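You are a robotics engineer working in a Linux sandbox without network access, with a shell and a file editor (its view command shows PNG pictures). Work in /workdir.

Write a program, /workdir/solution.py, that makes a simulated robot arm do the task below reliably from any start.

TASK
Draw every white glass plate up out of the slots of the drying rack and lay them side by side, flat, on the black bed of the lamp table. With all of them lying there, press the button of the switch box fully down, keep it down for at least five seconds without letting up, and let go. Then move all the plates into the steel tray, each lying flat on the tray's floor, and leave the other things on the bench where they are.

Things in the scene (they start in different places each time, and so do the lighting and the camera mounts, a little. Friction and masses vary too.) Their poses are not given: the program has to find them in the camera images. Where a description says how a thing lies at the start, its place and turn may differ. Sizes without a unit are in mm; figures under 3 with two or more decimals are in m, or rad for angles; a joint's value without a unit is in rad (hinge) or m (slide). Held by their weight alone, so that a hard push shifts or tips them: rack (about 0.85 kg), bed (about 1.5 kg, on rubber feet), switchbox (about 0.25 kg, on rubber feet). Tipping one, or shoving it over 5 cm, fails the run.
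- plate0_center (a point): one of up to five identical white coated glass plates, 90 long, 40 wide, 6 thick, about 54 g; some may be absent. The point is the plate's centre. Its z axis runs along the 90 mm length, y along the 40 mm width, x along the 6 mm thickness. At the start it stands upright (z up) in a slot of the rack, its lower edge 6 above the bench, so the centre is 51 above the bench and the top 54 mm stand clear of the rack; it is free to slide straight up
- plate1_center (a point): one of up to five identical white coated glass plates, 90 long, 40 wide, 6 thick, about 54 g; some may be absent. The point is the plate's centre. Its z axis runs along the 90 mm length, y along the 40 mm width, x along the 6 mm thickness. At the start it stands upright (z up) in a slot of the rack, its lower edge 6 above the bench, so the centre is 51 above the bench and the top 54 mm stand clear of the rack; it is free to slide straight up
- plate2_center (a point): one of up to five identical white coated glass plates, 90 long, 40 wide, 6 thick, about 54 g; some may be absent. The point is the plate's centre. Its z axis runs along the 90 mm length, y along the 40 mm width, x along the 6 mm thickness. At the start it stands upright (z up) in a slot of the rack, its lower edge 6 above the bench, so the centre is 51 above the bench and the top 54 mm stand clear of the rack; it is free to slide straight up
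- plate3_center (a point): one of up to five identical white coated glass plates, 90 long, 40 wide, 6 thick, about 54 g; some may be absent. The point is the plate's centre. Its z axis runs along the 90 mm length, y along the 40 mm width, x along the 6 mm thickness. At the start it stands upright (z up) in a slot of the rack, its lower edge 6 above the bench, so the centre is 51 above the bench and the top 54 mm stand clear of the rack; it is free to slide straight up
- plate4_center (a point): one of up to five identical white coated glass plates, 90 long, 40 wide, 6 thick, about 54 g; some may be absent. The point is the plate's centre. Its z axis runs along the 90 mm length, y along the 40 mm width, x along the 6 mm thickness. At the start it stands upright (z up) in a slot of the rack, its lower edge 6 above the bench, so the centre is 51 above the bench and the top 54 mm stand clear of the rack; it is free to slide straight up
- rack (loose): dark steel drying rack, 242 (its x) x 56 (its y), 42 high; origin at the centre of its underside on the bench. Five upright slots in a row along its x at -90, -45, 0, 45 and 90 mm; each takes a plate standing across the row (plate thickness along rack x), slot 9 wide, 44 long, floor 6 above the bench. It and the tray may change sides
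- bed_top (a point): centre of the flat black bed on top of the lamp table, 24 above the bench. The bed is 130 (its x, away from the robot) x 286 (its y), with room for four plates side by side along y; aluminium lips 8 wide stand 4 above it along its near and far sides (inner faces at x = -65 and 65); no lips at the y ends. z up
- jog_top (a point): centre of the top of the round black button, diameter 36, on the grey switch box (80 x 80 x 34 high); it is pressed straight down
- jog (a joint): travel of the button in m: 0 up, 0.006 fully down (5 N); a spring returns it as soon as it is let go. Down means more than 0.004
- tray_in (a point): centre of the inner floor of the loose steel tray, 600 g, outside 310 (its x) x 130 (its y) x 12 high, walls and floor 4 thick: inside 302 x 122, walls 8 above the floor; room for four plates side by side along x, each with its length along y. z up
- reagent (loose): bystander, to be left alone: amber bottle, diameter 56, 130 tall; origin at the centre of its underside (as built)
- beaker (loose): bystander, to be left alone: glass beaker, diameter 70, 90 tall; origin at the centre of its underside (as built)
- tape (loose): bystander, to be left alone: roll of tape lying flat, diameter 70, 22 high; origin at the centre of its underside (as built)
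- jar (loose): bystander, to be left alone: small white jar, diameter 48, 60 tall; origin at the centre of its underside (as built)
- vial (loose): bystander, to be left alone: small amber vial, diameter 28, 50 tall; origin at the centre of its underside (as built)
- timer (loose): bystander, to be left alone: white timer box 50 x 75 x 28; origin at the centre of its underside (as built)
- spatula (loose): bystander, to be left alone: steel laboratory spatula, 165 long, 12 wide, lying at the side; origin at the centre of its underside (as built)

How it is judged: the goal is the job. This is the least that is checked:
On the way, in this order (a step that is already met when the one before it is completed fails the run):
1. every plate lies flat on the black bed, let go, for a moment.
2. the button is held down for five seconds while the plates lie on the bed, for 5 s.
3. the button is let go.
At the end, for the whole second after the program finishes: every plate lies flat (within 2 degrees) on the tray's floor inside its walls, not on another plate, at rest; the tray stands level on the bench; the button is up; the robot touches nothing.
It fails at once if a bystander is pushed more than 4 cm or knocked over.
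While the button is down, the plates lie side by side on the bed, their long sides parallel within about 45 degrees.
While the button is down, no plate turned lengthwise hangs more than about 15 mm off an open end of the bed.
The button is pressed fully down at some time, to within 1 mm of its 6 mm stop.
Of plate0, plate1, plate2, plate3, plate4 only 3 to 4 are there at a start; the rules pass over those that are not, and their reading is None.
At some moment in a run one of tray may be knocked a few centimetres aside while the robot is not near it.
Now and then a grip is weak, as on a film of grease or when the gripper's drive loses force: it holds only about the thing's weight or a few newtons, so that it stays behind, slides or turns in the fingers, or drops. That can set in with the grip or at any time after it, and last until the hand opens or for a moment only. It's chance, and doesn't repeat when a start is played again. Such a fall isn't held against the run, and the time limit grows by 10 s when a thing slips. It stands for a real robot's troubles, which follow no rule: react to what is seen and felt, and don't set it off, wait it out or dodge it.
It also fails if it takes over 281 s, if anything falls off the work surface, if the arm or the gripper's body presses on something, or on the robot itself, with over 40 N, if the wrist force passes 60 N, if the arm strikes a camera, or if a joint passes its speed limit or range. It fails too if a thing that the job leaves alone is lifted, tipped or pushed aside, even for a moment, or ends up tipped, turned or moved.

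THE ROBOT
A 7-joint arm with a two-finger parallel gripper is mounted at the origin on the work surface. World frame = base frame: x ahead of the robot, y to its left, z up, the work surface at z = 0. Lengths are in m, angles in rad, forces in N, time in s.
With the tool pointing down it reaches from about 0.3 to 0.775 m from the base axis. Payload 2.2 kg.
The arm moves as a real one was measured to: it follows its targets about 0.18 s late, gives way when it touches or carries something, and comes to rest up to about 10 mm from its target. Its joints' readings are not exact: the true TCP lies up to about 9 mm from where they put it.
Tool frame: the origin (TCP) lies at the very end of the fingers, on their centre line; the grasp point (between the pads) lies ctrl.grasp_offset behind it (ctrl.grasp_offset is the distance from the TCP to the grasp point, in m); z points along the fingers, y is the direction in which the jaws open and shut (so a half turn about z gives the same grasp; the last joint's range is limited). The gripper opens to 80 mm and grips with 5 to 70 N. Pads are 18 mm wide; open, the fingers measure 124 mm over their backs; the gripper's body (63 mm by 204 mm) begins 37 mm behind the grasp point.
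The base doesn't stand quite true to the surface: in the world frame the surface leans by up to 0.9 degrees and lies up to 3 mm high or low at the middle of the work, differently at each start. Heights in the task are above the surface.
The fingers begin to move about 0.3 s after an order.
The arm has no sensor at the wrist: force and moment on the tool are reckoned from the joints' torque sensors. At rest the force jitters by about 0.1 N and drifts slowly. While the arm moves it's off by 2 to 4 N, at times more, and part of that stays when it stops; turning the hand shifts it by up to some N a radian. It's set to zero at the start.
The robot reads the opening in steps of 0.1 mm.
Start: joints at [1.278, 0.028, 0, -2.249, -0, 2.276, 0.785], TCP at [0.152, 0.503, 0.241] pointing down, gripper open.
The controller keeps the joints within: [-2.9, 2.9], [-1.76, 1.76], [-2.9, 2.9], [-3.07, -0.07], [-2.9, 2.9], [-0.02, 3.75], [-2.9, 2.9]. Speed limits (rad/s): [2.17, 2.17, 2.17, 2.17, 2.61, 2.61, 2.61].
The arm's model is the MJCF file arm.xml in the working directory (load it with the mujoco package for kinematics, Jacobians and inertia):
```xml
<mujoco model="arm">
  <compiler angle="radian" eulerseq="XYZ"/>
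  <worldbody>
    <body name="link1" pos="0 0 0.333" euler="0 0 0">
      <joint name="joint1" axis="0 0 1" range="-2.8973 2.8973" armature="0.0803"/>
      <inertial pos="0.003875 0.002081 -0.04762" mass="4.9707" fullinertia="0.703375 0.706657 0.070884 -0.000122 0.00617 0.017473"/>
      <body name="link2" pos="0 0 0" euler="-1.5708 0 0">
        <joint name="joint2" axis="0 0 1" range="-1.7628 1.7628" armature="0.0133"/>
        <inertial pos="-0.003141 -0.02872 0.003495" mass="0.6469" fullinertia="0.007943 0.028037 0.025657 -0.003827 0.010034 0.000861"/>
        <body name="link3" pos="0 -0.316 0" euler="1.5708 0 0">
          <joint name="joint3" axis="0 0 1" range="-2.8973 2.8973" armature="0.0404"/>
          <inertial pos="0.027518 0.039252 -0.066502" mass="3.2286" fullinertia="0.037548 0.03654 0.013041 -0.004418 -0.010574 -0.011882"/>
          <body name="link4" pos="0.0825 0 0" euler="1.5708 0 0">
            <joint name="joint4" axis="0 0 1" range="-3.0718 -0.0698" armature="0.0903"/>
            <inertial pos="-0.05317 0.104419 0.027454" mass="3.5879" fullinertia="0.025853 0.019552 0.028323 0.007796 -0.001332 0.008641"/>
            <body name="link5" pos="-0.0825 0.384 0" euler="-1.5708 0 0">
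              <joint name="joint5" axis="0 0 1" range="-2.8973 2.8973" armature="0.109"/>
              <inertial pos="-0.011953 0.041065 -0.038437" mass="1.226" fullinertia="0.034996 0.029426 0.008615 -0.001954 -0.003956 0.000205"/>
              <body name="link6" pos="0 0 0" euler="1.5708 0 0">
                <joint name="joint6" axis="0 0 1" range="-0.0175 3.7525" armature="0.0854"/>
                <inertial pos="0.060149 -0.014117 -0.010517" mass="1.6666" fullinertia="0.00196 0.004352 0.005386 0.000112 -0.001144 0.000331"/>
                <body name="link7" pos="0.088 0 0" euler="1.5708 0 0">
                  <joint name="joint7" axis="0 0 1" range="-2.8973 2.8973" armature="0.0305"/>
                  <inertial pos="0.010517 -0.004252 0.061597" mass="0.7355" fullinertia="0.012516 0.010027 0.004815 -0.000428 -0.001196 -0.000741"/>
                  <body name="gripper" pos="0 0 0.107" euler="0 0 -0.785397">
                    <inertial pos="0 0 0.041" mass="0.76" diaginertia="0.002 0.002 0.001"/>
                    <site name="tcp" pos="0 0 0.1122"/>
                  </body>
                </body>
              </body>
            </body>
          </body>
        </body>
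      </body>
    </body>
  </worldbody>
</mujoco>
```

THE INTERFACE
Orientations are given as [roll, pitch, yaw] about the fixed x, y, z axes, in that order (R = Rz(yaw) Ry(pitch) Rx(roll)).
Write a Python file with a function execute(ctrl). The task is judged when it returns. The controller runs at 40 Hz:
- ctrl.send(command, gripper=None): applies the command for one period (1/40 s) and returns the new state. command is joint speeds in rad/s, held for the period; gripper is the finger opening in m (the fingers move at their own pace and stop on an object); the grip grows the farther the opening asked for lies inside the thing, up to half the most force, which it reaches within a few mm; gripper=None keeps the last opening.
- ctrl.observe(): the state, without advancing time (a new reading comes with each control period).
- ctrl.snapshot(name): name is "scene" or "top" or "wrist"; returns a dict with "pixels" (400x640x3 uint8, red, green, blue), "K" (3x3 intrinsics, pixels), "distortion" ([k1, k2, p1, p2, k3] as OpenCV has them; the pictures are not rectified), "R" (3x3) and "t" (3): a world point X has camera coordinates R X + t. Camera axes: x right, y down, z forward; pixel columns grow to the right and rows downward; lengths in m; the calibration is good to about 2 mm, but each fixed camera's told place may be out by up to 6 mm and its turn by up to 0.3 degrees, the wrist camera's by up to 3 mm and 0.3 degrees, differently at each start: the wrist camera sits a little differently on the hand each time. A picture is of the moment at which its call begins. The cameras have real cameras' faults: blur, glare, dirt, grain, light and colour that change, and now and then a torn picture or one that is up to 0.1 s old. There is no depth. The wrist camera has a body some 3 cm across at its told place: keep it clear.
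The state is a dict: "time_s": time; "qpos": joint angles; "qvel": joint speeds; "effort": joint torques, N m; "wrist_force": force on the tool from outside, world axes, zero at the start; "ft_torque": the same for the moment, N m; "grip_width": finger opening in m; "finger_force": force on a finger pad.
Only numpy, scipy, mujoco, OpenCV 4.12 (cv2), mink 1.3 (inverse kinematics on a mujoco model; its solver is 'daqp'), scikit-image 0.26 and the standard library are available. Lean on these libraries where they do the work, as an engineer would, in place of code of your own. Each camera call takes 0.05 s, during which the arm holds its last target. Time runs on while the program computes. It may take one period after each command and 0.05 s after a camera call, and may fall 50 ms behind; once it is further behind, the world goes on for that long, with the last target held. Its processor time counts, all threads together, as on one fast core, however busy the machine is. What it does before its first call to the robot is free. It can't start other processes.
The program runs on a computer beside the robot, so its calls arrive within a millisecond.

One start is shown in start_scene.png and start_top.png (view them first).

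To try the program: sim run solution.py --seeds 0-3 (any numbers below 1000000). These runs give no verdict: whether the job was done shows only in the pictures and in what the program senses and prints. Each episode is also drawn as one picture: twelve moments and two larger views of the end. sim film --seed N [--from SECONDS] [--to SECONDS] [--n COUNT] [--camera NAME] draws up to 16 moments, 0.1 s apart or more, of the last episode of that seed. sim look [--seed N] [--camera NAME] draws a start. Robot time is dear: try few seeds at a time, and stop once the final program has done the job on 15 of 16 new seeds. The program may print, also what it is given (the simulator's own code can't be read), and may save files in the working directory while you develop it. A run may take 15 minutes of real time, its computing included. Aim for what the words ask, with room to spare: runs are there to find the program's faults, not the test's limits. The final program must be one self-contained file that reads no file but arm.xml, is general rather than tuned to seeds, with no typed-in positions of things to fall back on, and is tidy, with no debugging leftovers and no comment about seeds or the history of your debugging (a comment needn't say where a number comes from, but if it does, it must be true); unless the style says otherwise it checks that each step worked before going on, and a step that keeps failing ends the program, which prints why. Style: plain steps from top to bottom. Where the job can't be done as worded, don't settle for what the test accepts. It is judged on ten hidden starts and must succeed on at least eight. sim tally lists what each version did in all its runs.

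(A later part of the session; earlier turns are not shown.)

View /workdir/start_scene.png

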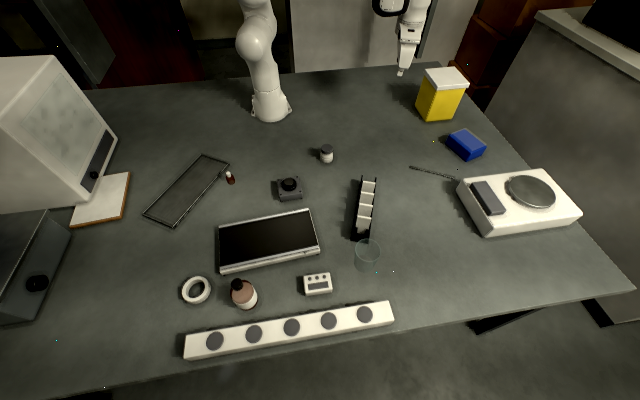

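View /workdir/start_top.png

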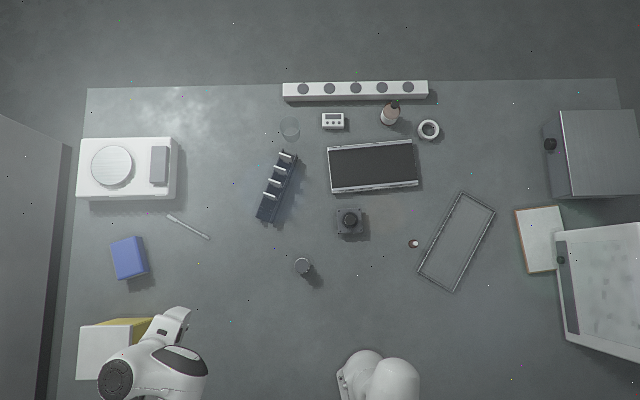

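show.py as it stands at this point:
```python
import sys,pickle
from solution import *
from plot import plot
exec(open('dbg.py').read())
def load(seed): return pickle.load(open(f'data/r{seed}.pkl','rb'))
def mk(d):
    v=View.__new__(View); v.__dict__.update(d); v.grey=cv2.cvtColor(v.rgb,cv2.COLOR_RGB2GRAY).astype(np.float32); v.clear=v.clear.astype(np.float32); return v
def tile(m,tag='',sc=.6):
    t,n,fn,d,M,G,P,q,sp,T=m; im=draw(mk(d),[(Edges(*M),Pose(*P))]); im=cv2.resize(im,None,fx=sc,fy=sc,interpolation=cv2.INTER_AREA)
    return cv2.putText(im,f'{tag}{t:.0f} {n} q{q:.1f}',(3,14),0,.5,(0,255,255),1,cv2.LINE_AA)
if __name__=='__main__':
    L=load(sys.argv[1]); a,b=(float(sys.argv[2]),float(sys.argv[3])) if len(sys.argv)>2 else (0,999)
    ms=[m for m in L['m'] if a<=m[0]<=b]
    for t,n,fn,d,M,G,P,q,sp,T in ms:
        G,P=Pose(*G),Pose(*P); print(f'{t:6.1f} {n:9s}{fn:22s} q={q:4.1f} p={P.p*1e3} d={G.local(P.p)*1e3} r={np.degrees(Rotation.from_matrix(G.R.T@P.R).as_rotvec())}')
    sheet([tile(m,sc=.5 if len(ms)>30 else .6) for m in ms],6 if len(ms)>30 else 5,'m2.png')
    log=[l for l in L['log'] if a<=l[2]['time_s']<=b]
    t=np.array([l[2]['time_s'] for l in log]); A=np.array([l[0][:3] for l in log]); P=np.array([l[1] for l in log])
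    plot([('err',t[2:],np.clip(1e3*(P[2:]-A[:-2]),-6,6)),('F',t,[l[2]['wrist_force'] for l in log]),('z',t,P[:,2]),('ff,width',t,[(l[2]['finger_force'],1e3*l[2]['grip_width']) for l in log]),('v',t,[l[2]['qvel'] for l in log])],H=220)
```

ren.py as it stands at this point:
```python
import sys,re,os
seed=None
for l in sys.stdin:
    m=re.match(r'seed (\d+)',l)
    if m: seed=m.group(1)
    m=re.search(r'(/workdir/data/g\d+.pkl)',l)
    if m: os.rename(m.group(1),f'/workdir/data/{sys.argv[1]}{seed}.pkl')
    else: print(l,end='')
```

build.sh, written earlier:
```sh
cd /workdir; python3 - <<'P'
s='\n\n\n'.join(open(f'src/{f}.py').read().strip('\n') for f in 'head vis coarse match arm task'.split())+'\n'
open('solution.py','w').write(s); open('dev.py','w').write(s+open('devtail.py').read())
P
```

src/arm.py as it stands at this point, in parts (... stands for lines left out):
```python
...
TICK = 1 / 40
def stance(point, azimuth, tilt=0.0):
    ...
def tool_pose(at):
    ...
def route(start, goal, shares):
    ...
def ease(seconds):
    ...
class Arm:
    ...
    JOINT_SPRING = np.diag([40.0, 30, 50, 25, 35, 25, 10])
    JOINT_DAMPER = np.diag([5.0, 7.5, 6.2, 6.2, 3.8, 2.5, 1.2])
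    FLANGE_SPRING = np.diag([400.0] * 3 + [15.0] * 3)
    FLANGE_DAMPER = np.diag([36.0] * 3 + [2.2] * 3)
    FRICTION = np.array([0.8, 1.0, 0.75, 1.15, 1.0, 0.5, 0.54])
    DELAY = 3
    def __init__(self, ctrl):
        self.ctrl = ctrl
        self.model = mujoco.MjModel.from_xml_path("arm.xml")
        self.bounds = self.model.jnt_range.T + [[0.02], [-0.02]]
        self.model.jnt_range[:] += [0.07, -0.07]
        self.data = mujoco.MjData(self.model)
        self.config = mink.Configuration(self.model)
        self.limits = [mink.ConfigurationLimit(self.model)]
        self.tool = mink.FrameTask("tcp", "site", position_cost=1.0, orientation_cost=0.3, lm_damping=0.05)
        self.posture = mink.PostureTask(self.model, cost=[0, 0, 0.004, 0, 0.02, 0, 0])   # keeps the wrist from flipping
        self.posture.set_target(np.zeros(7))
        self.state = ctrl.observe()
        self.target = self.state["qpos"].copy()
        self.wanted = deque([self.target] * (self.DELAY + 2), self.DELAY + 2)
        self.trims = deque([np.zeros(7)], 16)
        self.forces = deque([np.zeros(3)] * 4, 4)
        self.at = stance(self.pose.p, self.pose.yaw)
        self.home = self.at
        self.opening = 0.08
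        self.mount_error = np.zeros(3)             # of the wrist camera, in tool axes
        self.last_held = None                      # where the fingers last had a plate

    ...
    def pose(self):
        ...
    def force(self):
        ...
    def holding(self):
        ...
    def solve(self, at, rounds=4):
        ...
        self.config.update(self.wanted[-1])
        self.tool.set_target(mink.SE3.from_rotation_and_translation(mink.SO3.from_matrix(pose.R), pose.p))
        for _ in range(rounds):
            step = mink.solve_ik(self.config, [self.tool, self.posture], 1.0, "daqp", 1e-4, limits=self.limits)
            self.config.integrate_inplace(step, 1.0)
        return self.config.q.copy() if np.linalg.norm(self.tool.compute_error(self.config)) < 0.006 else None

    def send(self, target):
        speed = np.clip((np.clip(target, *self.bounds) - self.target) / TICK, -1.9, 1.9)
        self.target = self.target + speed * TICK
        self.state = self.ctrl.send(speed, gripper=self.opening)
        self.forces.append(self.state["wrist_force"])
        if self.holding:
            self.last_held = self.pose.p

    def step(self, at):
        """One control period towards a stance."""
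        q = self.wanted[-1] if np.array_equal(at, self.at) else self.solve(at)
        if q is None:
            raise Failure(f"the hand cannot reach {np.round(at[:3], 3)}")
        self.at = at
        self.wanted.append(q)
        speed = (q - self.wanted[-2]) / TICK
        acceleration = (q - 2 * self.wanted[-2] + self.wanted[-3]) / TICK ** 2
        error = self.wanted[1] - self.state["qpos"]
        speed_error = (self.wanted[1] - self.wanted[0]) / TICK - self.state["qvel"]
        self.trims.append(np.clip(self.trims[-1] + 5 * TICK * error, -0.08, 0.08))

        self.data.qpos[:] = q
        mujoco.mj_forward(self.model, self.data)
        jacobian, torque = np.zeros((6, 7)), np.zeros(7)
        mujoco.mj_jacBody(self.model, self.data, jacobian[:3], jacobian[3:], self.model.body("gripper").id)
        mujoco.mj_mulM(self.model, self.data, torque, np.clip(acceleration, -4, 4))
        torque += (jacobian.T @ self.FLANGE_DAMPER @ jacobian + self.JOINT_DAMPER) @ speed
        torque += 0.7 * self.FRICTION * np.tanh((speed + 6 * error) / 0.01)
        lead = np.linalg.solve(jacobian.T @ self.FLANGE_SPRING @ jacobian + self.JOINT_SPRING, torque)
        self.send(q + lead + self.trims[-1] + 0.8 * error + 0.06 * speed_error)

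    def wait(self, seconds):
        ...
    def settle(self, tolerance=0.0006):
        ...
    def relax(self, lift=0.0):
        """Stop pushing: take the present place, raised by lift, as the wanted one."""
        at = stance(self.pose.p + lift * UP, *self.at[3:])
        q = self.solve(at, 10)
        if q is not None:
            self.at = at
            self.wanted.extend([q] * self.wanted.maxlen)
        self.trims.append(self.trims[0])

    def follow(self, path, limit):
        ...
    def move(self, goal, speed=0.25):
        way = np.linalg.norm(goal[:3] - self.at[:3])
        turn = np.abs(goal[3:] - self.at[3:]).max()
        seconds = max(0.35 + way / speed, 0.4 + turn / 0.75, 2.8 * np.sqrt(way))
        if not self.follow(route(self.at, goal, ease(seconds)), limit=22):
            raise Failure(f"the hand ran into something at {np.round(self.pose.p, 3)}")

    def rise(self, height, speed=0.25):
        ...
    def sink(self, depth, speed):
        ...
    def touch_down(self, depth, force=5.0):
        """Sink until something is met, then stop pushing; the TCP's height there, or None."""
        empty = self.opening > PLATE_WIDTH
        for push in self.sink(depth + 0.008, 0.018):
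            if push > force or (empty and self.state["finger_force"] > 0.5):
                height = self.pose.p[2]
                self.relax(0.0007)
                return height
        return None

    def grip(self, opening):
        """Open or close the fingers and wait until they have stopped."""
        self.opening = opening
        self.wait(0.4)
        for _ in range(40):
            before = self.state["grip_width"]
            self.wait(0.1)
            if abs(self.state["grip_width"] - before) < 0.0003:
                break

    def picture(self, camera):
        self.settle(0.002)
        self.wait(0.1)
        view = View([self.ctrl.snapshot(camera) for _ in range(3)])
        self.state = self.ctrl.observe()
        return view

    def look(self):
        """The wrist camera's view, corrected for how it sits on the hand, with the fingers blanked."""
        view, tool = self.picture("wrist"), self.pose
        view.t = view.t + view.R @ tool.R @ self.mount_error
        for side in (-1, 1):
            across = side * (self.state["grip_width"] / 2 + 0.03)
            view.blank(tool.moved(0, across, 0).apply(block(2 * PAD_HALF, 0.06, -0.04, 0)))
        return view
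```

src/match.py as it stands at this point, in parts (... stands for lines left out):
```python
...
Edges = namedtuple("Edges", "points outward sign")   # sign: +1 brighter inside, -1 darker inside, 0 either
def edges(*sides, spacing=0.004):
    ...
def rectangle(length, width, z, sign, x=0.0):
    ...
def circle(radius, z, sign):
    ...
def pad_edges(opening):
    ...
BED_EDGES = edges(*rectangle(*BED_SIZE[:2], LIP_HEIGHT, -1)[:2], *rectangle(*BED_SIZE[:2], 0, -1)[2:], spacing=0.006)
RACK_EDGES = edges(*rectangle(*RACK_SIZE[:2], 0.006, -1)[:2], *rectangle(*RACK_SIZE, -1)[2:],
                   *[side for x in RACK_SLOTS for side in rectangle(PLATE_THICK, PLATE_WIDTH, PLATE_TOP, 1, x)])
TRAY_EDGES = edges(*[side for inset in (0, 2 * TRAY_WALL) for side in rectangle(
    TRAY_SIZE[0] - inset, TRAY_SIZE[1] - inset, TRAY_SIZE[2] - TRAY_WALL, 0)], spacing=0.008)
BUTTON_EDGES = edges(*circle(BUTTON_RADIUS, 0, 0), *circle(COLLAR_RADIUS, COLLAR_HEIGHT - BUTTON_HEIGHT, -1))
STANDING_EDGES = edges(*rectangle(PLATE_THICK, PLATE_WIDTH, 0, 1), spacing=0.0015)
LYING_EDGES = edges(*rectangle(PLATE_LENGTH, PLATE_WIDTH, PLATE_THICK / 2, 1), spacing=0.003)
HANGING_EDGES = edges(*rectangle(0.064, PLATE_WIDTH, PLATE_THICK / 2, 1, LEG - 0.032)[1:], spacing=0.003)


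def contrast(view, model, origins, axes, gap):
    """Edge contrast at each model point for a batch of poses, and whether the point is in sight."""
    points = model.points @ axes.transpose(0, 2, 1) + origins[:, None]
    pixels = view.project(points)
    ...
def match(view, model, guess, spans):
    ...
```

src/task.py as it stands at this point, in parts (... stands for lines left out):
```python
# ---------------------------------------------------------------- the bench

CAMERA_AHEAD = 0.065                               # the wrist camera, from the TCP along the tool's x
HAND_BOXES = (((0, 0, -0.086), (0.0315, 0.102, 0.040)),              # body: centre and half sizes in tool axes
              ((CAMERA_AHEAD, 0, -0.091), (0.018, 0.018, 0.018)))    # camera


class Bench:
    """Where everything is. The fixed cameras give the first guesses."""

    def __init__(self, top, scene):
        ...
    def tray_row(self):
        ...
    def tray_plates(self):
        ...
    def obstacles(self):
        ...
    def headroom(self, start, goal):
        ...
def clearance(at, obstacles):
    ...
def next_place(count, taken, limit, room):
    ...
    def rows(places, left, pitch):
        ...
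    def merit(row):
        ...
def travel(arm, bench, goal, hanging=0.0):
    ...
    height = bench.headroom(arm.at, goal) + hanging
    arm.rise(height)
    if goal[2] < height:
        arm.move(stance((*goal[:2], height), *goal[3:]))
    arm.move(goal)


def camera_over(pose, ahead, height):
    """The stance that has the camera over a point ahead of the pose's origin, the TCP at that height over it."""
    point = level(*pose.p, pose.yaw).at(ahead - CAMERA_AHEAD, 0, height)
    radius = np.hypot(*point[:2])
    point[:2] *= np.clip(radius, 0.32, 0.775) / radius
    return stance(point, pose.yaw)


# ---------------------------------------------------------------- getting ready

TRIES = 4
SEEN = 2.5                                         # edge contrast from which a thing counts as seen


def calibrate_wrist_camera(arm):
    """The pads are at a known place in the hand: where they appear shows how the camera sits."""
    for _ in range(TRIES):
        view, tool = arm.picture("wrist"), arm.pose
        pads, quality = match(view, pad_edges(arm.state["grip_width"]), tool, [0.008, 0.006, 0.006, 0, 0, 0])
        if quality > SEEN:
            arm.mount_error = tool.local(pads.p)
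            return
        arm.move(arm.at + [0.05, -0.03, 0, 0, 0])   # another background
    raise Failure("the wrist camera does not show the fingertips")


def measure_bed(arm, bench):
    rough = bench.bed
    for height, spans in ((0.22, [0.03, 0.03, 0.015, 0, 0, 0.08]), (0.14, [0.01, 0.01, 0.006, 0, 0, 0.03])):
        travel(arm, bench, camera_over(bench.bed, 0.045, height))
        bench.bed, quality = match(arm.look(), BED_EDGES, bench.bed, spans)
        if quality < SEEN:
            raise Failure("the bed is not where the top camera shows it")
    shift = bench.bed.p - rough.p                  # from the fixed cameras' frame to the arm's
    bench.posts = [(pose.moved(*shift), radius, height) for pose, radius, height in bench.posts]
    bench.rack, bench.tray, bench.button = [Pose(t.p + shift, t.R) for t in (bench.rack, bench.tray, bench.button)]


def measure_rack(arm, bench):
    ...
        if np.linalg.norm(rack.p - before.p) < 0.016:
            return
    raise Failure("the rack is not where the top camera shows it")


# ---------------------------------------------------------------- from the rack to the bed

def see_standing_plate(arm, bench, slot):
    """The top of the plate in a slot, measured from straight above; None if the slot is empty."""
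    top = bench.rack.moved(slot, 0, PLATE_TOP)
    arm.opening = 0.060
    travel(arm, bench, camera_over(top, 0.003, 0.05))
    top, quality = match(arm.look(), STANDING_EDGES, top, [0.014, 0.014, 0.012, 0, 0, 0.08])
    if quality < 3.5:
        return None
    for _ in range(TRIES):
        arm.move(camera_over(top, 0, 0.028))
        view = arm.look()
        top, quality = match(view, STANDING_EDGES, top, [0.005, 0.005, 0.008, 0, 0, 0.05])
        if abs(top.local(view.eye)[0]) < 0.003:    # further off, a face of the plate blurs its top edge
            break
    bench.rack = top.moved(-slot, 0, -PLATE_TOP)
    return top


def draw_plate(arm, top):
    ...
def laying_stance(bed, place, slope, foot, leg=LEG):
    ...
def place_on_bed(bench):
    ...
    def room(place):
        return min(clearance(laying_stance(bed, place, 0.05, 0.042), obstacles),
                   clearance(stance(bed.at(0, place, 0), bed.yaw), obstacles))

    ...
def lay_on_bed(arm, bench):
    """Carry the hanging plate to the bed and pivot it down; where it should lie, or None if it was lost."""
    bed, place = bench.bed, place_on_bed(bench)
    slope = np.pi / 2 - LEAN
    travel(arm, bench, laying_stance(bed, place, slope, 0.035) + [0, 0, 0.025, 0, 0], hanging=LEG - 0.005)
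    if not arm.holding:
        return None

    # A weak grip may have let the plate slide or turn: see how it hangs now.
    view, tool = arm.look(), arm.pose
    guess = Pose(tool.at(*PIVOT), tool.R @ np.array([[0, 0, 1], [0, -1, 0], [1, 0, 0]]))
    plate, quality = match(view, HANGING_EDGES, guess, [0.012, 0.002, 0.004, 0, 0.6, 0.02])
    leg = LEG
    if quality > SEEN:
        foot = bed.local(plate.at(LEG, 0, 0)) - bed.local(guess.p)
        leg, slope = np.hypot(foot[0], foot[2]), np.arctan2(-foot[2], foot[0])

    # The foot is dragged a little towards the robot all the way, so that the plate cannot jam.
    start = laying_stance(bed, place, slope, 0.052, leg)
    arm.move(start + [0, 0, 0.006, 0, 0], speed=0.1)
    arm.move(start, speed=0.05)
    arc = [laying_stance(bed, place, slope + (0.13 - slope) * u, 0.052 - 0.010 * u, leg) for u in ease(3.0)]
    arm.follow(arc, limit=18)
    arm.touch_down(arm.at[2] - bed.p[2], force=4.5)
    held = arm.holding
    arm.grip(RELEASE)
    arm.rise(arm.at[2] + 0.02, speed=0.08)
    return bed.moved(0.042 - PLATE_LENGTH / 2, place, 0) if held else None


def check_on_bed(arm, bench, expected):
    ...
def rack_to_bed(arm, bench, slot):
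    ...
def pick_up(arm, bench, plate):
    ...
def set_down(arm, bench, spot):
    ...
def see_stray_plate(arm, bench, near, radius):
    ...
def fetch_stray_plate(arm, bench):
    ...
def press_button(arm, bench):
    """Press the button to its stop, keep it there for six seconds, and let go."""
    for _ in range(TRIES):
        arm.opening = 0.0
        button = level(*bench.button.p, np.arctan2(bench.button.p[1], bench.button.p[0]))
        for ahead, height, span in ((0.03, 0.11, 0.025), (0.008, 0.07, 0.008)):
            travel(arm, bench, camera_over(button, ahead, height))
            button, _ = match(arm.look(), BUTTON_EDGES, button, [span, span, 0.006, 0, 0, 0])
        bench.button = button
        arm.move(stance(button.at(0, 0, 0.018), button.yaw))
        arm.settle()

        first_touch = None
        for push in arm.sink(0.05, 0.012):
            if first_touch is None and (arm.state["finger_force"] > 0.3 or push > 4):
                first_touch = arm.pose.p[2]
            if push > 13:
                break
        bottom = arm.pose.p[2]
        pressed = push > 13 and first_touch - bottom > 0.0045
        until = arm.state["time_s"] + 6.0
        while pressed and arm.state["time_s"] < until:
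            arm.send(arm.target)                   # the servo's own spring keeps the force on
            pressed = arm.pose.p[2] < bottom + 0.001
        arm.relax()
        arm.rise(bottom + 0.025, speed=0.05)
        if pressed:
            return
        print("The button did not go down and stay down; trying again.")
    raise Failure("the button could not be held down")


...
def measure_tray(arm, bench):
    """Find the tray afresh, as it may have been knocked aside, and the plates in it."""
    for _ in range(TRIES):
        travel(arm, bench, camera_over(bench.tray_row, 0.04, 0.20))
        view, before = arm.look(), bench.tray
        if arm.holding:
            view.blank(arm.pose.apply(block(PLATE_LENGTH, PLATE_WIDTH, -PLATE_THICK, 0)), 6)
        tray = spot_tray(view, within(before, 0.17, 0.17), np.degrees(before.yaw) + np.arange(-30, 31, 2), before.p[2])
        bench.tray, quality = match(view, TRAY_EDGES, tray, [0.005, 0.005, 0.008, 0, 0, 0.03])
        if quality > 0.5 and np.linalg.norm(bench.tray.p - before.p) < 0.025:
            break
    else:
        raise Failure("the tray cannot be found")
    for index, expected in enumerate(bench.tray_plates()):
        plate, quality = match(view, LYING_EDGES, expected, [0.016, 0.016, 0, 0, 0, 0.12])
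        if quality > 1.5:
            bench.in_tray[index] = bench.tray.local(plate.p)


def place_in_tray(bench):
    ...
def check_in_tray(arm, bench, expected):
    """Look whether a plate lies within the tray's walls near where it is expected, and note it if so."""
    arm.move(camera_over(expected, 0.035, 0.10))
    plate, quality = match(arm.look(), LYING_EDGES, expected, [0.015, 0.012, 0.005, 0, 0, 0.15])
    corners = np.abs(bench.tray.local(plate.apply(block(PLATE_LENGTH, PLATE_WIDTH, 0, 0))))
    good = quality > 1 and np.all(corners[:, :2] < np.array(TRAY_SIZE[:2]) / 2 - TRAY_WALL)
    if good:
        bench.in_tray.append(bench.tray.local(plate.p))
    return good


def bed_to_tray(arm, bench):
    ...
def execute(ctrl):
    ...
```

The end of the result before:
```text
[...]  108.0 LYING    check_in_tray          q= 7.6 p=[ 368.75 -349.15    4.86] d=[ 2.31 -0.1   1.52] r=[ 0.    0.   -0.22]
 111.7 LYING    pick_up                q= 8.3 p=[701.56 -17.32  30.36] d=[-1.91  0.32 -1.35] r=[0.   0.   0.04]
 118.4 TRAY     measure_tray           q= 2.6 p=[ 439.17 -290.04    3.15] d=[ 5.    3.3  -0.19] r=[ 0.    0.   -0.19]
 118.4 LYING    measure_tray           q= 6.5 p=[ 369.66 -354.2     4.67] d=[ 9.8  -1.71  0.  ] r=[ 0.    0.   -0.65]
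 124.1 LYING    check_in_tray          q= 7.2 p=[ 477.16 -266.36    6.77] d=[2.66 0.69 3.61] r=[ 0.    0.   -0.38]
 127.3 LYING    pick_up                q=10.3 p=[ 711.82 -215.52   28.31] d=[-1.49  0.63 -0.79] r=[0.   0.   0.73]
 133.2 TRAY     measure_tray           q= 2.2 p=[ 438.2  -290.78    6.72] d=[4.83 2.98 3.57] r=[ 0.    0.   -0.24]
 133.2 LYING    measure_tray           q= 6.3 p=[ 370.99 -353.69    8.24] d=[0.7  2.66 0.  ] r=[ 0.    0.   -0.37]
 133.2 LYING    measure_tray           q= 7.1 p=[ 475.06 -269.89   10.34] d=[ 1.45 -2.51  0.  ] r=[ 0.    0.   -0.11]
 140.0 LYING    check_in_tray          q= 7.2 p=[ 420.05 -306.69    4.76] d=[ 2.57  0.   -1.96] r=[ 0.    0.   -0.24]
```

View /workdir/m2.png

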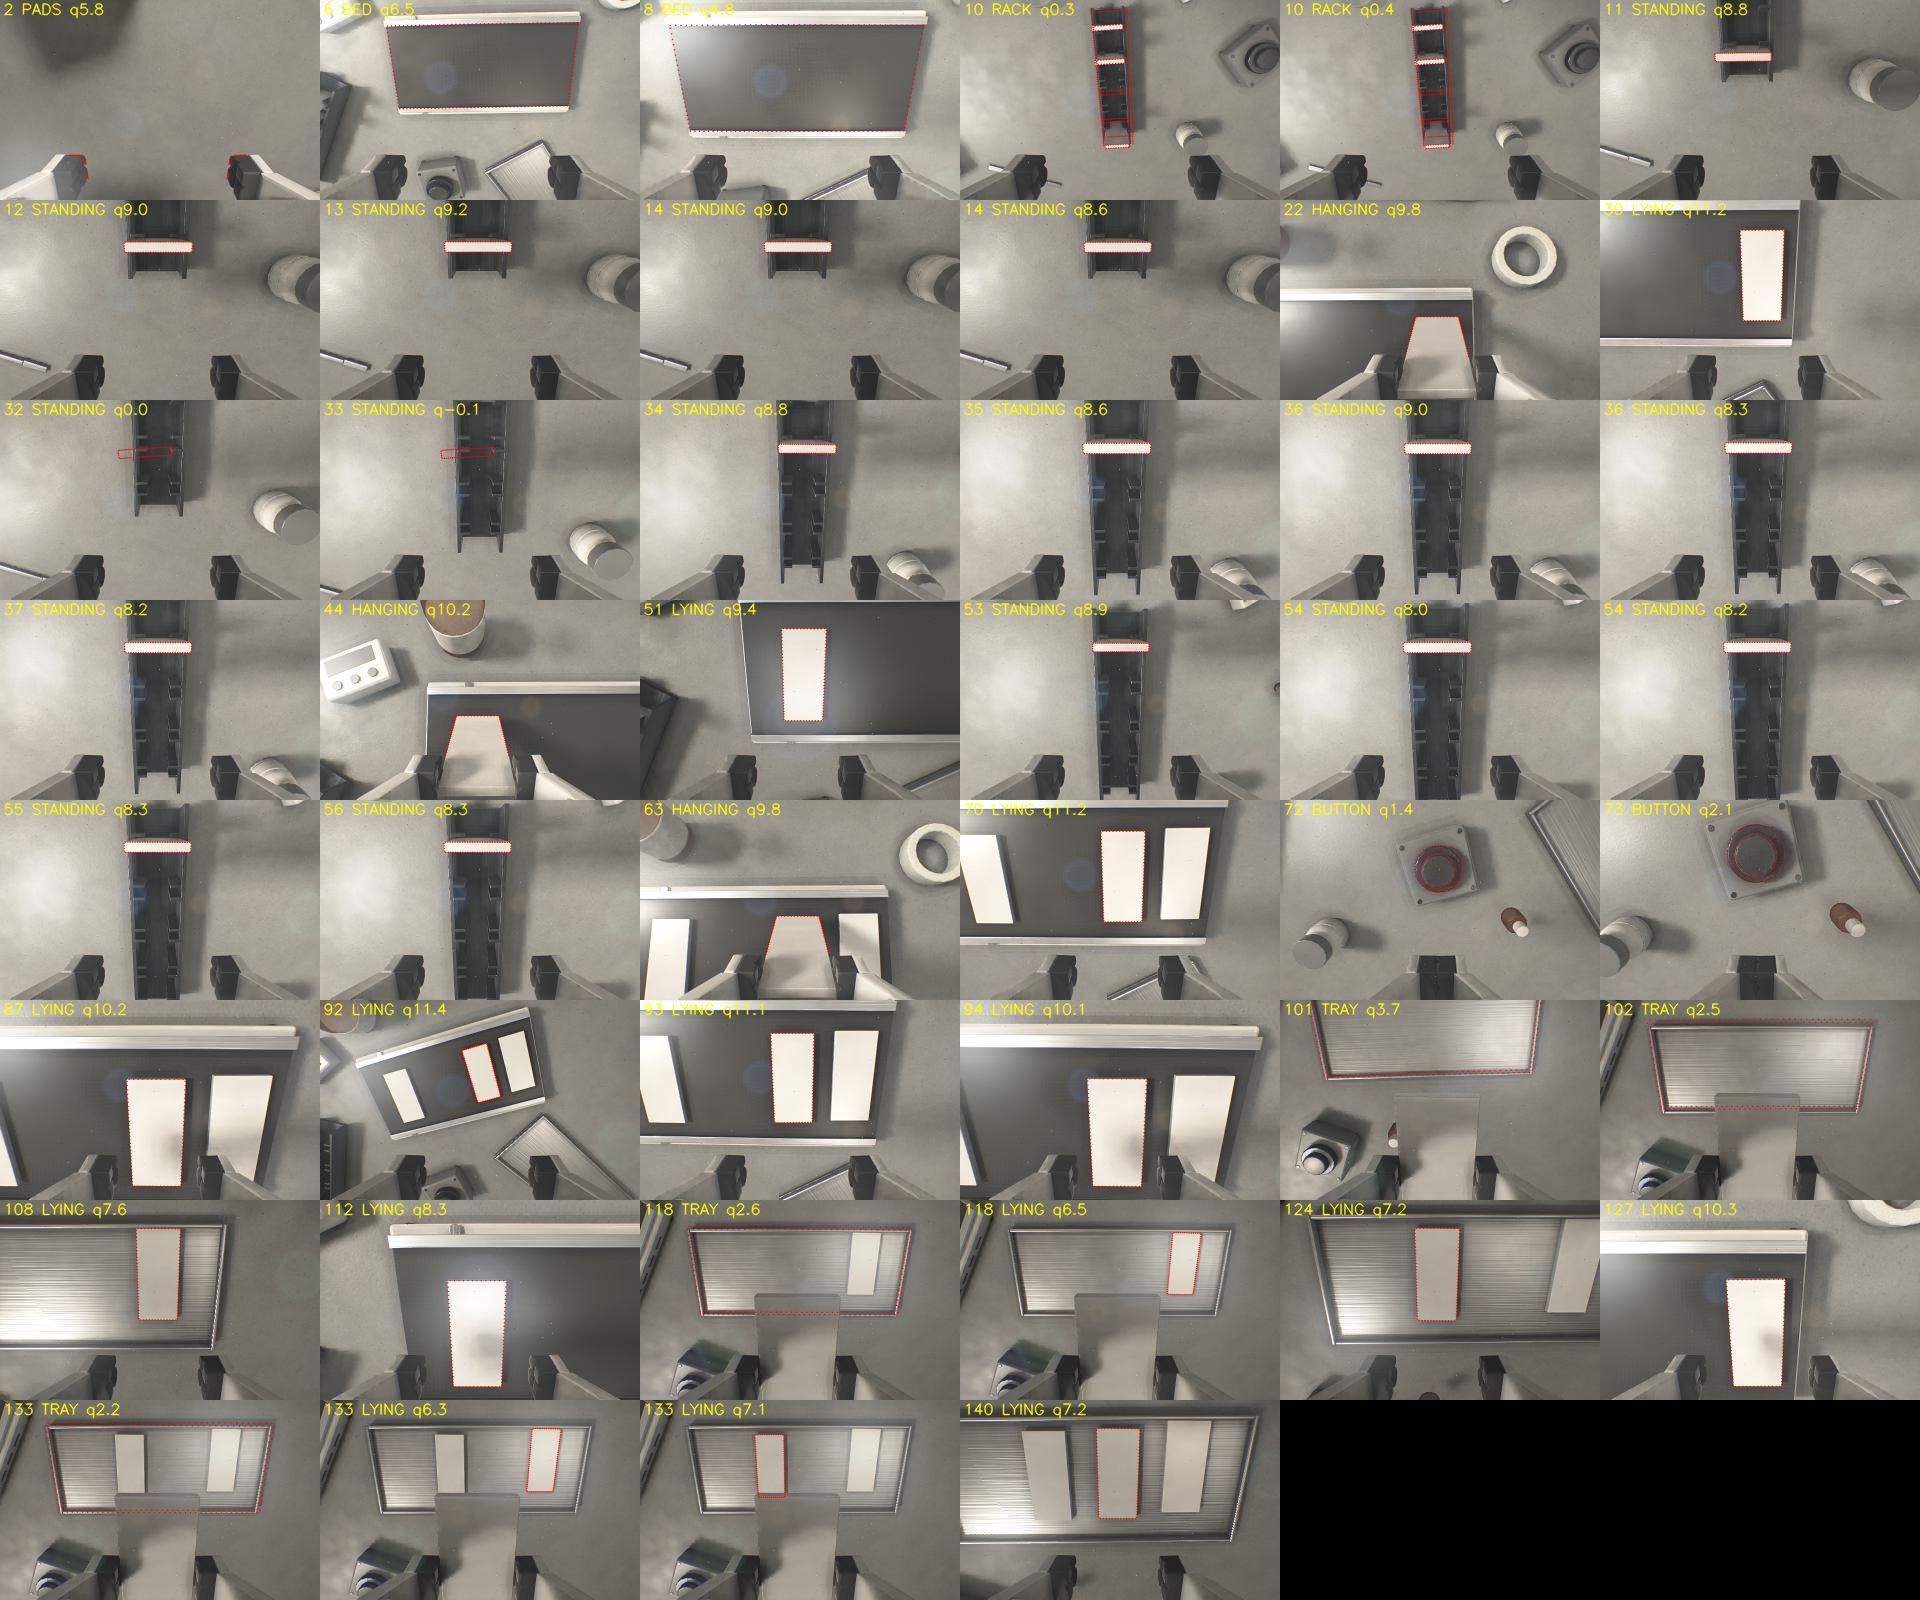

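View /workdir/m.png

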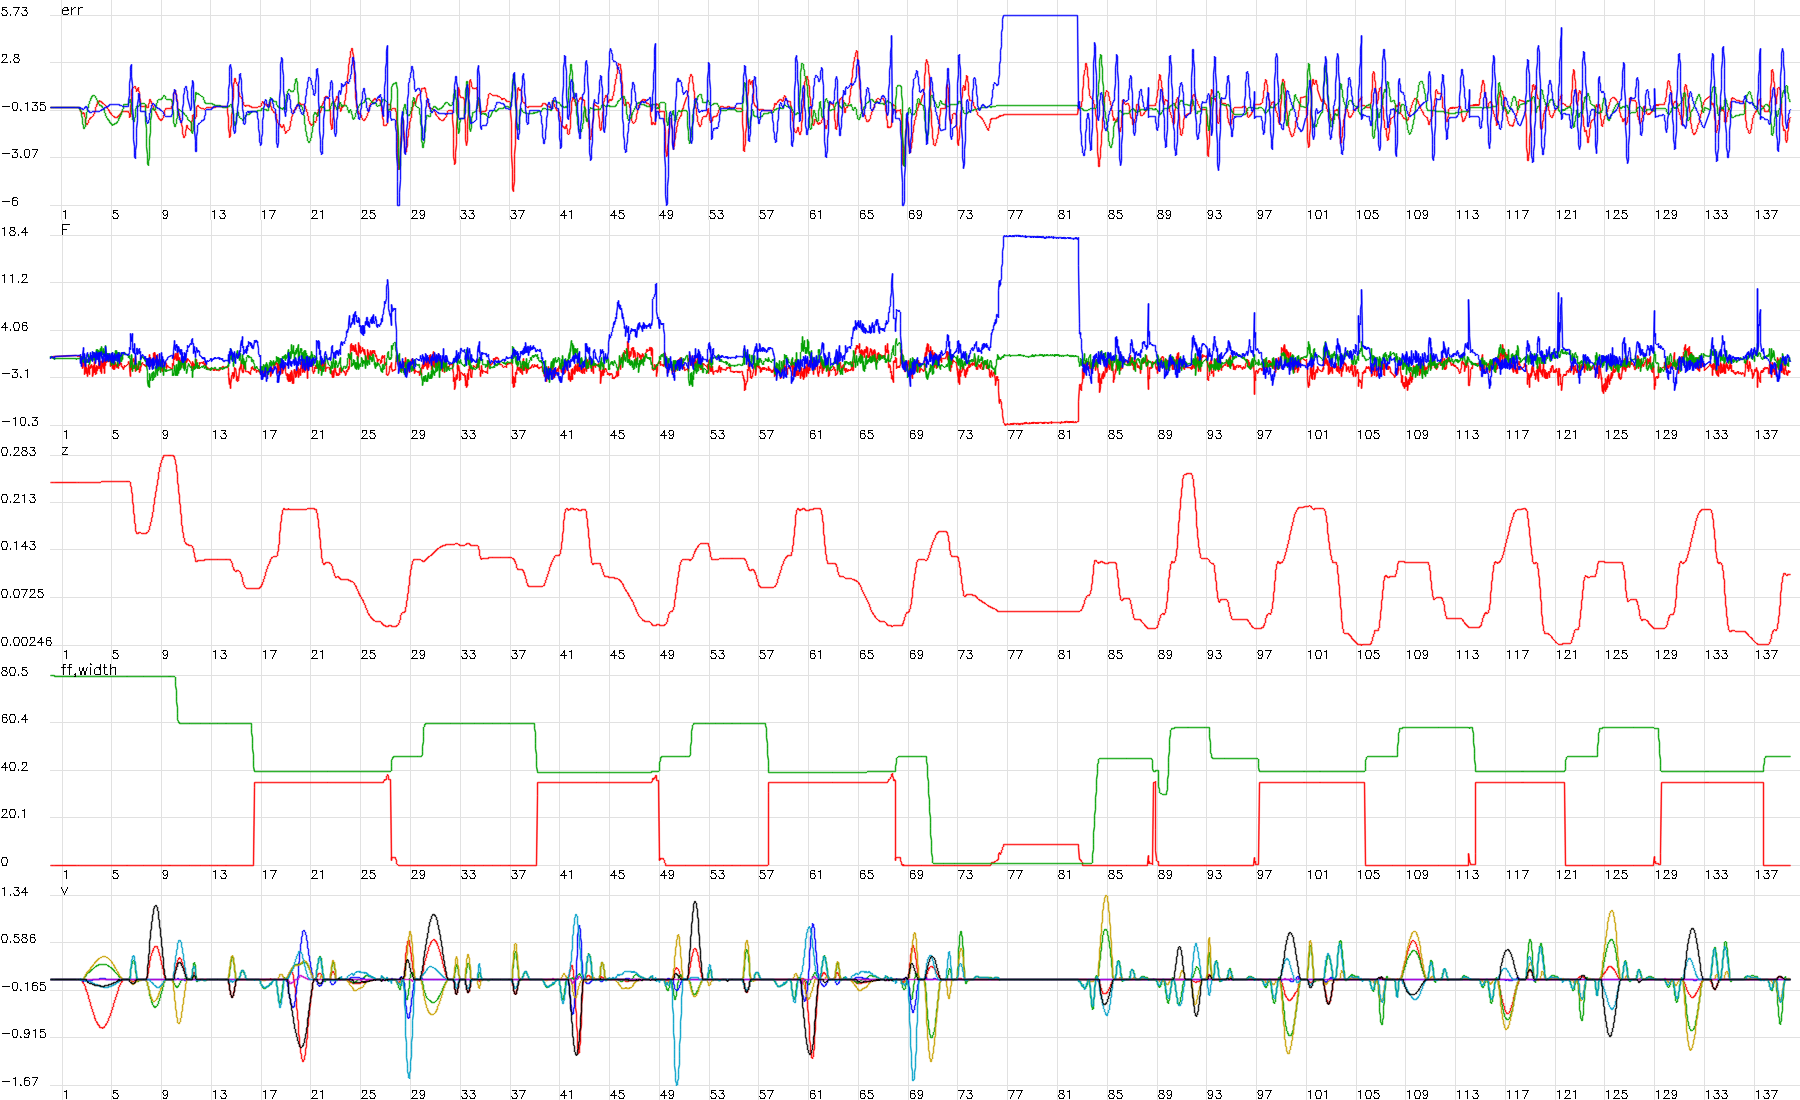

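```bash
cd /workdir; cat > t10.py <<'E'
from show import *
L=load(2); ims=[]
for m in L['m']:
    if m[1]=='TRAY':
        v=mk(m[3]); G=Pose(*m[5])
        P,q=match(v,TRAY_EDGES,G,[.015,.015,.012,0,0,.04]); print(G.local(P.p)*1e3,q)
        ims.append(draw(v,[(TRAY_EDGES,G)],z=1.5)[:400]); ims.append(draw(v,[(TRAY_EDGES,P)],z=1.5)[:400])
sheet(ims,2)
E
python3 t10.py
```

View /workdir/m.png

```text
[  0.04   9.84 -11.83] 3.6830556432283506
[ 3.92 11.74 -1.36] 4.395556311672541
[ 7.19  7.13 -2.66] 4.6457112031851215
[6.63 6.66 0.25] 4.481262894237372
```

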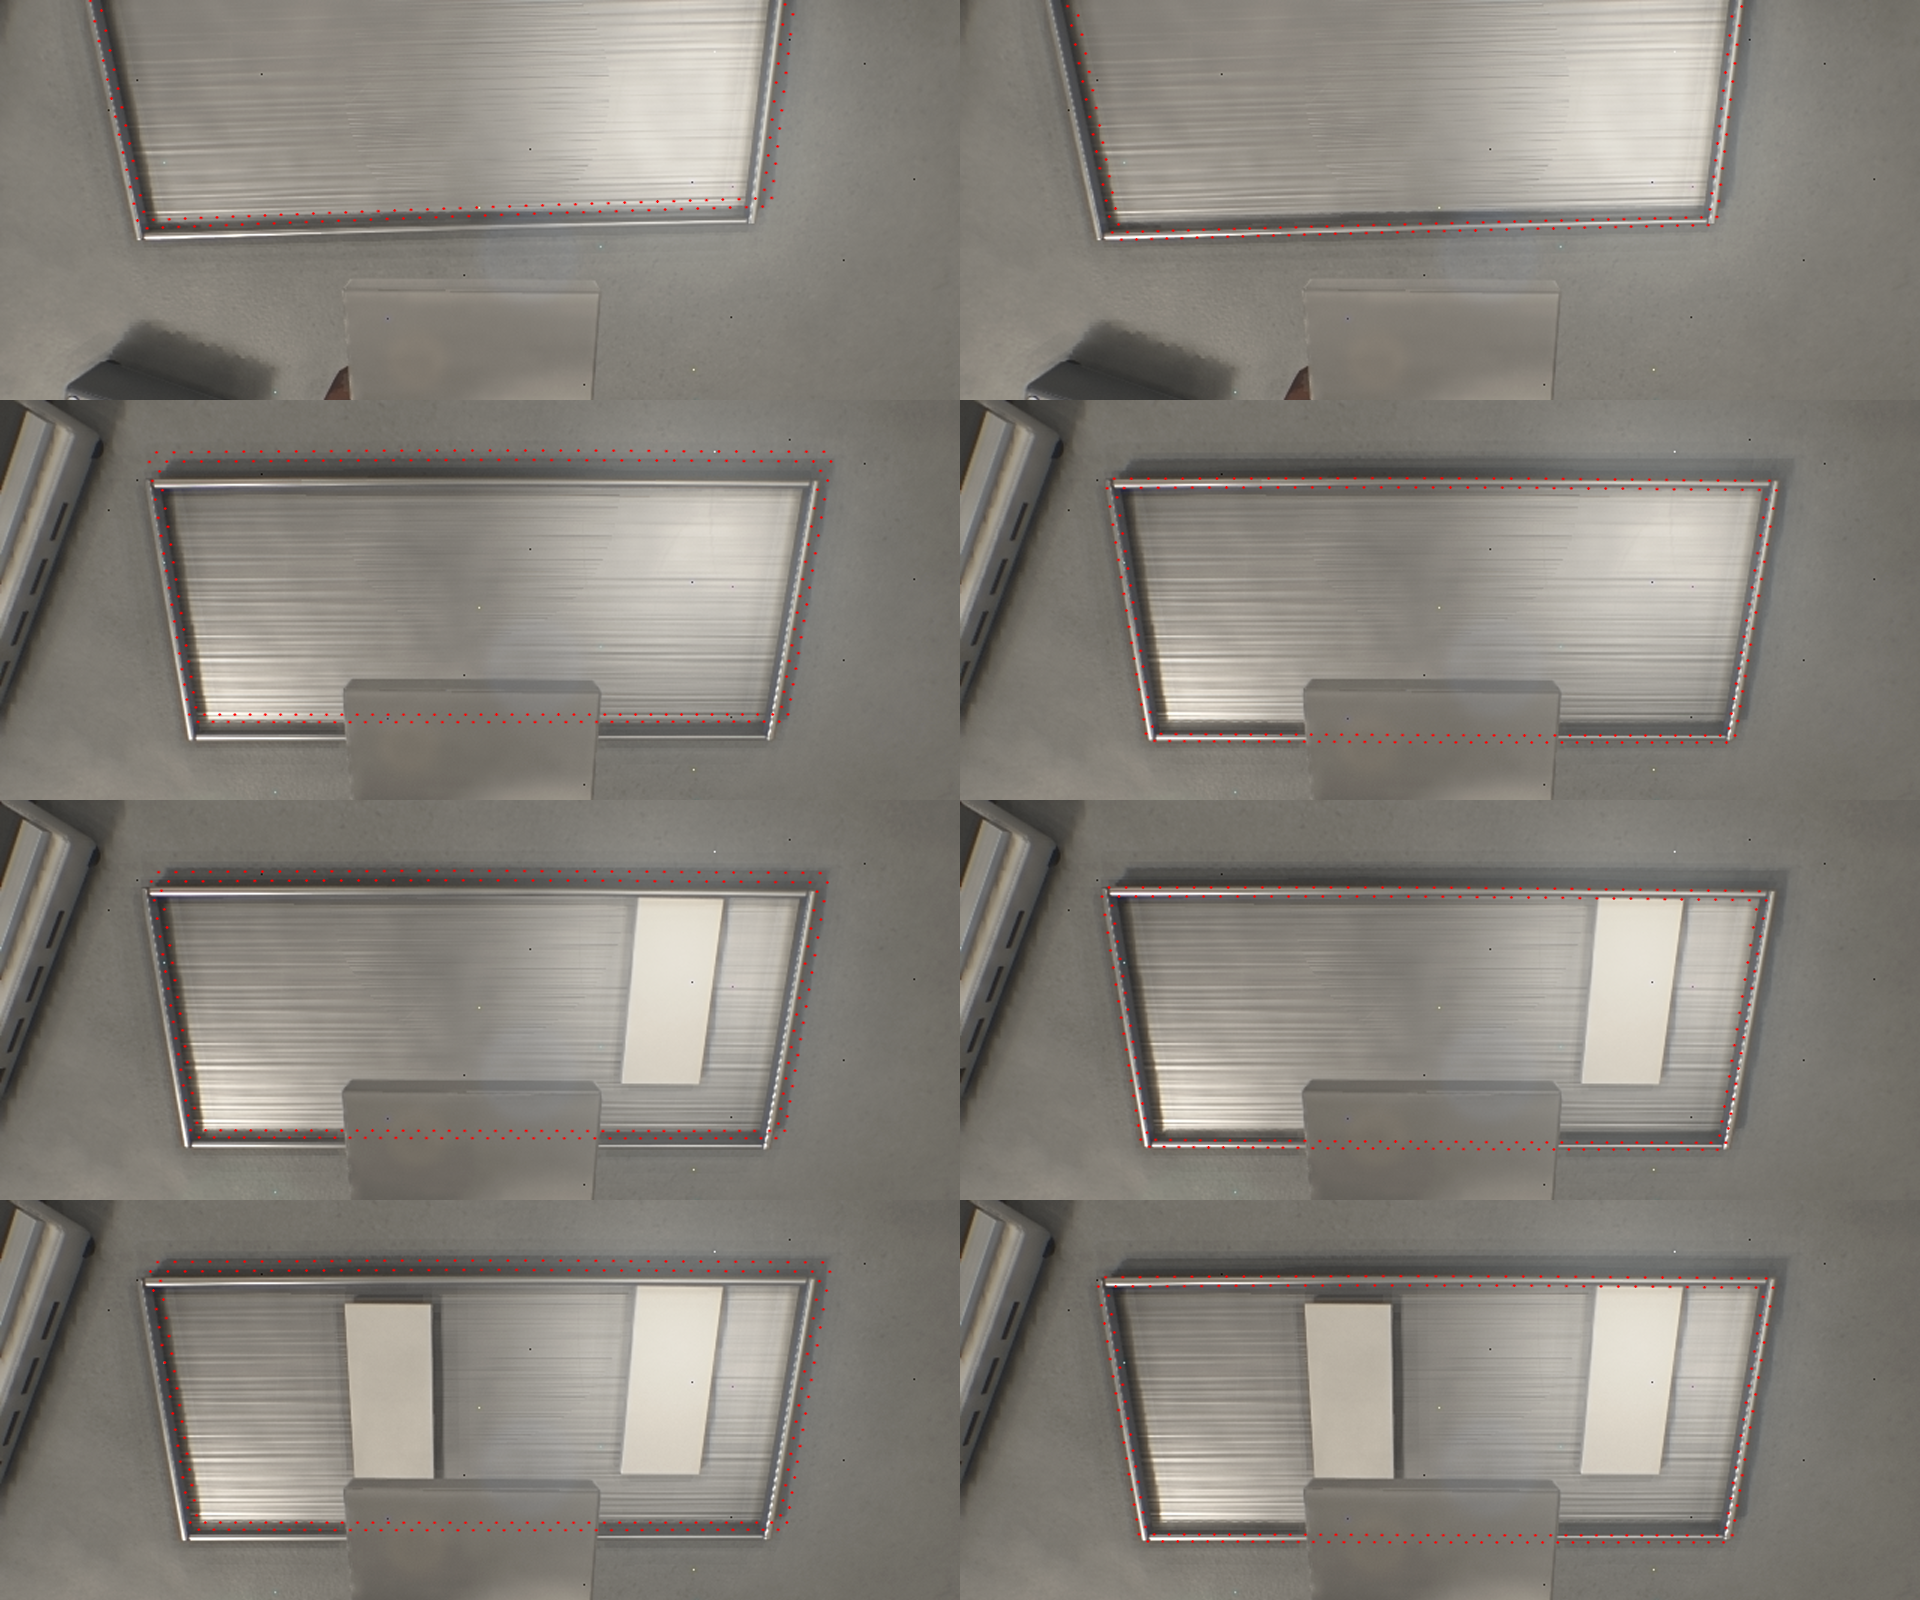

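```bash
cd /workdir; python3 - <<'E'
def sub(s,a,b,n=1):
    assert a in s,a
    return s.replace(a,b)
s=open('src/arm.py').read()
s=sub(s,"        self.trims = deque([np.zeros(7)], 16)\n","        self.trim = self.free_trim = np.zeros(7)    # integral term, now and after the last free move\n")
s=sub(s,"self.trims.append(np.clip(self.trims[-1] + 5 * TICK * error, -0.08, 0.08))","self.trim = np.clip(self.trim + 5 * TICK * error, -0.08, 0.08)")
s=sub(s,"self.trims[-1] + 0.8","self.trim + 0.8")
s=sub(s,"self.trims.append(self.trims[0])","self.trim = self.free_trim")
s=sub(s,'''{np.round(self.pose.p, 3)}")
''','''{np.round(self.pose.p, 3)}")
        self.free_trim = self.trim
''')
a=s.index("        self.data.qpos[:] = q\n"); b=s.index("    def wait(")
s=s[:a]+'''        spring, damper = self.servo(q)
        torque = np.zeros(7)
        mujoco.mj_mulM(self.model, self.data, torque, np.clip(acceleration, -4, 4))
        torque += damper @ speed + 0.7 * self.FRICTION * np.tanh((speed + 6 * error) / 0.01)
        self.send(q + np.linalg.solve(spring, torque) + self.trim + 0.8 * error + 0.06 * speed_error)

'''+s[b:]
s=sub(s,"    def send(self, target):",'''    def servo(self, q):
        """The servo's stiffness and damping in joint space at q; leaves the model's data at q."""
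        self.data.qpos[:] = q
        mujoco.mj_forward(self.model, self.data)
        jacobian = np.zeros((6, 7))
        mujoco.mj_jacBody(self.model, self.data, jacobian[:3], jacobian[3:], self.model.body("gripper").id)
        return (jacobian.T @ self.FLANGE_SPRING @ jacobian + self.JOINT_SPRING,
                jacobian.T @ self.FLANGE_DAMPER @ jacobian + self.JOINT_DAMPER)

    def send(self, target):''')
s=sub(s,"    def grip(self",'''    def lean(self, force, unloaded, seconds):
        """Press straight down with a force, reckoned from the unloaded reading; the TCP's heights meanwhile."""
        spring, _ = self.servo(self.state["qpos"])
        jacobian = np.zeros((3, 7))
        mujoco.mj_jacSite(self.model, self.data, jacobian, None, 0)
        start, extra, heights = self.target, np.zeros(3), []
        for _ in range(round(seconds / TICK)):
            extra = np.clip(extra + 3 * TICK * (self.force - unloaded - force * UP), [-5, -5, -15], [5, 5, 3])
            self.send(start + np.linalg.solve(spring, jacobian.T @ extra))
            heights.append(self.pose.p[2])
        return np.array(heights)

    def grip(self''')
s=sub(s,"    def picture(self",'''    def camera_over(self, pose, ahead, height):
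        """The stance with the camera over a point ahead of the pose's origin and the TCP at a height above it."""
        x, y, _ = self.camera
        point = level(*pose.p, pose.yaw).at(ahead - x, y, height)
        radius = np.hypot(*point[:2])
        point[:2] *= np.clip(radius, 0.32, 0.775) / radius
        return stance(point, pose.yaw)

    def picture(self''')
s=sub(s,"        self.mount_error = np.zeros(3)             # of the wrist camera, in tool axes\n","        self.camera = None                         # the wrist camera's true place, in tool axes\n")
s=sub(s,"view.t = view.t + view.R @ tool.R @ self.mount_error","view.t = -view.R @ tool.at(*self.camera)")
s=sub(s,"self.relax(0.0007)","self.relax(0.0008)")
open('src/arm.py','w').write(s)

s=open('src/match.py').read()
s=sub(s,"HANGING_EDGES =","ON_STEEL_EDGES = LYING_EDGES._replace(sign=0 * LYING_EDGES.sign)   # shining steel may outdo a plate\nHANGING_EDGES =")
open('src/match.py','w').write(s)

s=open('src/task.py').read()
a=s.index('def camera_over'); b=s.index('# ---------------------------------------------------------------- getting')
s=s[:a]+s[b:]
s=s.replace('camera_over(','arm.camera_over(')
s=sub(s,"arm.mount_error = tool.local(pads.p)","arm.camera = pads.local(view.eye)")
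s=sub(s,"CAMERA_AHEAD = 0.065                               # the wrist camera, from the TCP along the tool's x\n","")
s=sub(s,"((CAMERA_AHEAD, 0, -0.091), (0.018, 0.018, 0.018)))    # camera","((0.068, 0, -0.091), (0.018, 0.018, 0.018)))           # camera")
s=s.replace("0.052 - 0.010 * u","FOOT_START + (FOOT_END - FOOT_START) * u").replace("slope, 0.052, leg","slope, FOOT_START, leg").replace("0.042 - PLATE_LENGTH","FOOT_END - PLATE_LENGTH").replace("0.05, 0.042)","0.05, FOOT_END)")
s=sub(s,"def see_standing_plate","FOOT_START, FOOT_END = 0.050, 0.040                # along the bed's x, while a plate is laid down\n\n\ndef see_standing_plate")
a=s.index("        first_touch = None"); b=s.index("        arm.relax()\n        arm.rise(bottom")
s=s[:a]+'''        unloaded, touch = arm.force, None
        for push in arm.sink(0.05, 0.012):
            if touch is None and (arm.state["finger_force"] > 0.3 or push > 4):
                touch = arm.pose.p[2]
            if arm.state["finger_force"] > 3.2 or push > 9:   # more than the button's spring gives
                break
        pressed = False
        if touch is not None:
            bottom = arm.lean(11.0, unloaded, 0.8)[-1]
            pressed = touch - bottom > 0.0045 and arm.lean(11.0, unloaded, 5.5).max() < bottom + 0.001
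'''+s[b:]
s=sub(s,"arm.rise(bottom + 0.025","arm.rise(arm.at[2] + 0.025")
s=sub(s,"bench.tray_row, 0.04, 0.20","bench.tray_row, 0.05, 0.21")
s=sub(s,"within(before, 0.17, 0.17)","within(before, 0.2, 0.2)")
s=sub(s,"[0.005, 0.005, 0.008, 0, 0, 0.03]","[0.016, 0.016, 0.008, 0, 0, 0.04]")
s=sub(s,"match(view, LYING_EDGES, expected, [0.016","match(view, ON_STEEL_EDGES, expected, [0.016")
s=sub(s,"match(arm.look(), LYING_EDGES, expected, [0.015","match(arm.look(), ON_STEEL_EDGES, expected, [0.015")
open('src/task.py','w').write(s)
E
sh build.sh; sim run dev.py --seeds 4-7 | python3 ren.py r
```

```text
seed 4: ran (130.12 s, 2.54 s of it while the program computed)
  peaks (forces smoothed over 0.04 s; joint_speed as a share of its limit): {'wrist_N': 12.14, 'joint_speed': 0.82}
  printed:
    [95.7] A plate got away on its way to the tray; fetching it.
    [128.7] Stopped: a plate that slipped could not be found and picked up again.
seed 5: ran (136.18 s, 2.46 s of it while the program computed)
  peaks (forces smoothed over 0.04 s; joint_speed as a share of its limit): {'wrist_N': 14.4, 'joint_speed': 0.64}
  printed:
    [102.7] A plate got away on its way to the tray; fetching it.
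    [134.8] Stopped: a plate that slipped could not be found and picked up again.
seed 6: ran (133.4 s, 2.85 s of it while the program computed)
  peaks (forces smoothed over 0.04 s; joint_speed as a share of its limit): {'wrist_N': 12.58, 'joint_speed': 0.64}
  printed:
    [16.0] A plate stayed behind in the rack; gripping it again.
    [132.0] Done: 3 plates exposed and laid in the tray.
seed 7: ran (137.55 s, 2.9 s of it while the program computed)
  peaks (forces smoothed over 0.04 s; joint_speed as a share of its limit): {'wrist_N': 16.23, 'joint_speed': 0.65}
  printed:
    [36.6] A plate stayed behind in the rack; gripping it again.
    [136.1] Done: 3 plates exposed and laid in the tray.
seed 4 drawn, picture: /workdir/pics/film_45_4.png
seed 5 drawn, picture: /workdir/pics/film_45_5.png
seed 6 drawn, picture: /workdir/pics/film_45_6.png
seed 7 drawn, picture: /workdir/pics/film_45_7.png
4 run
```

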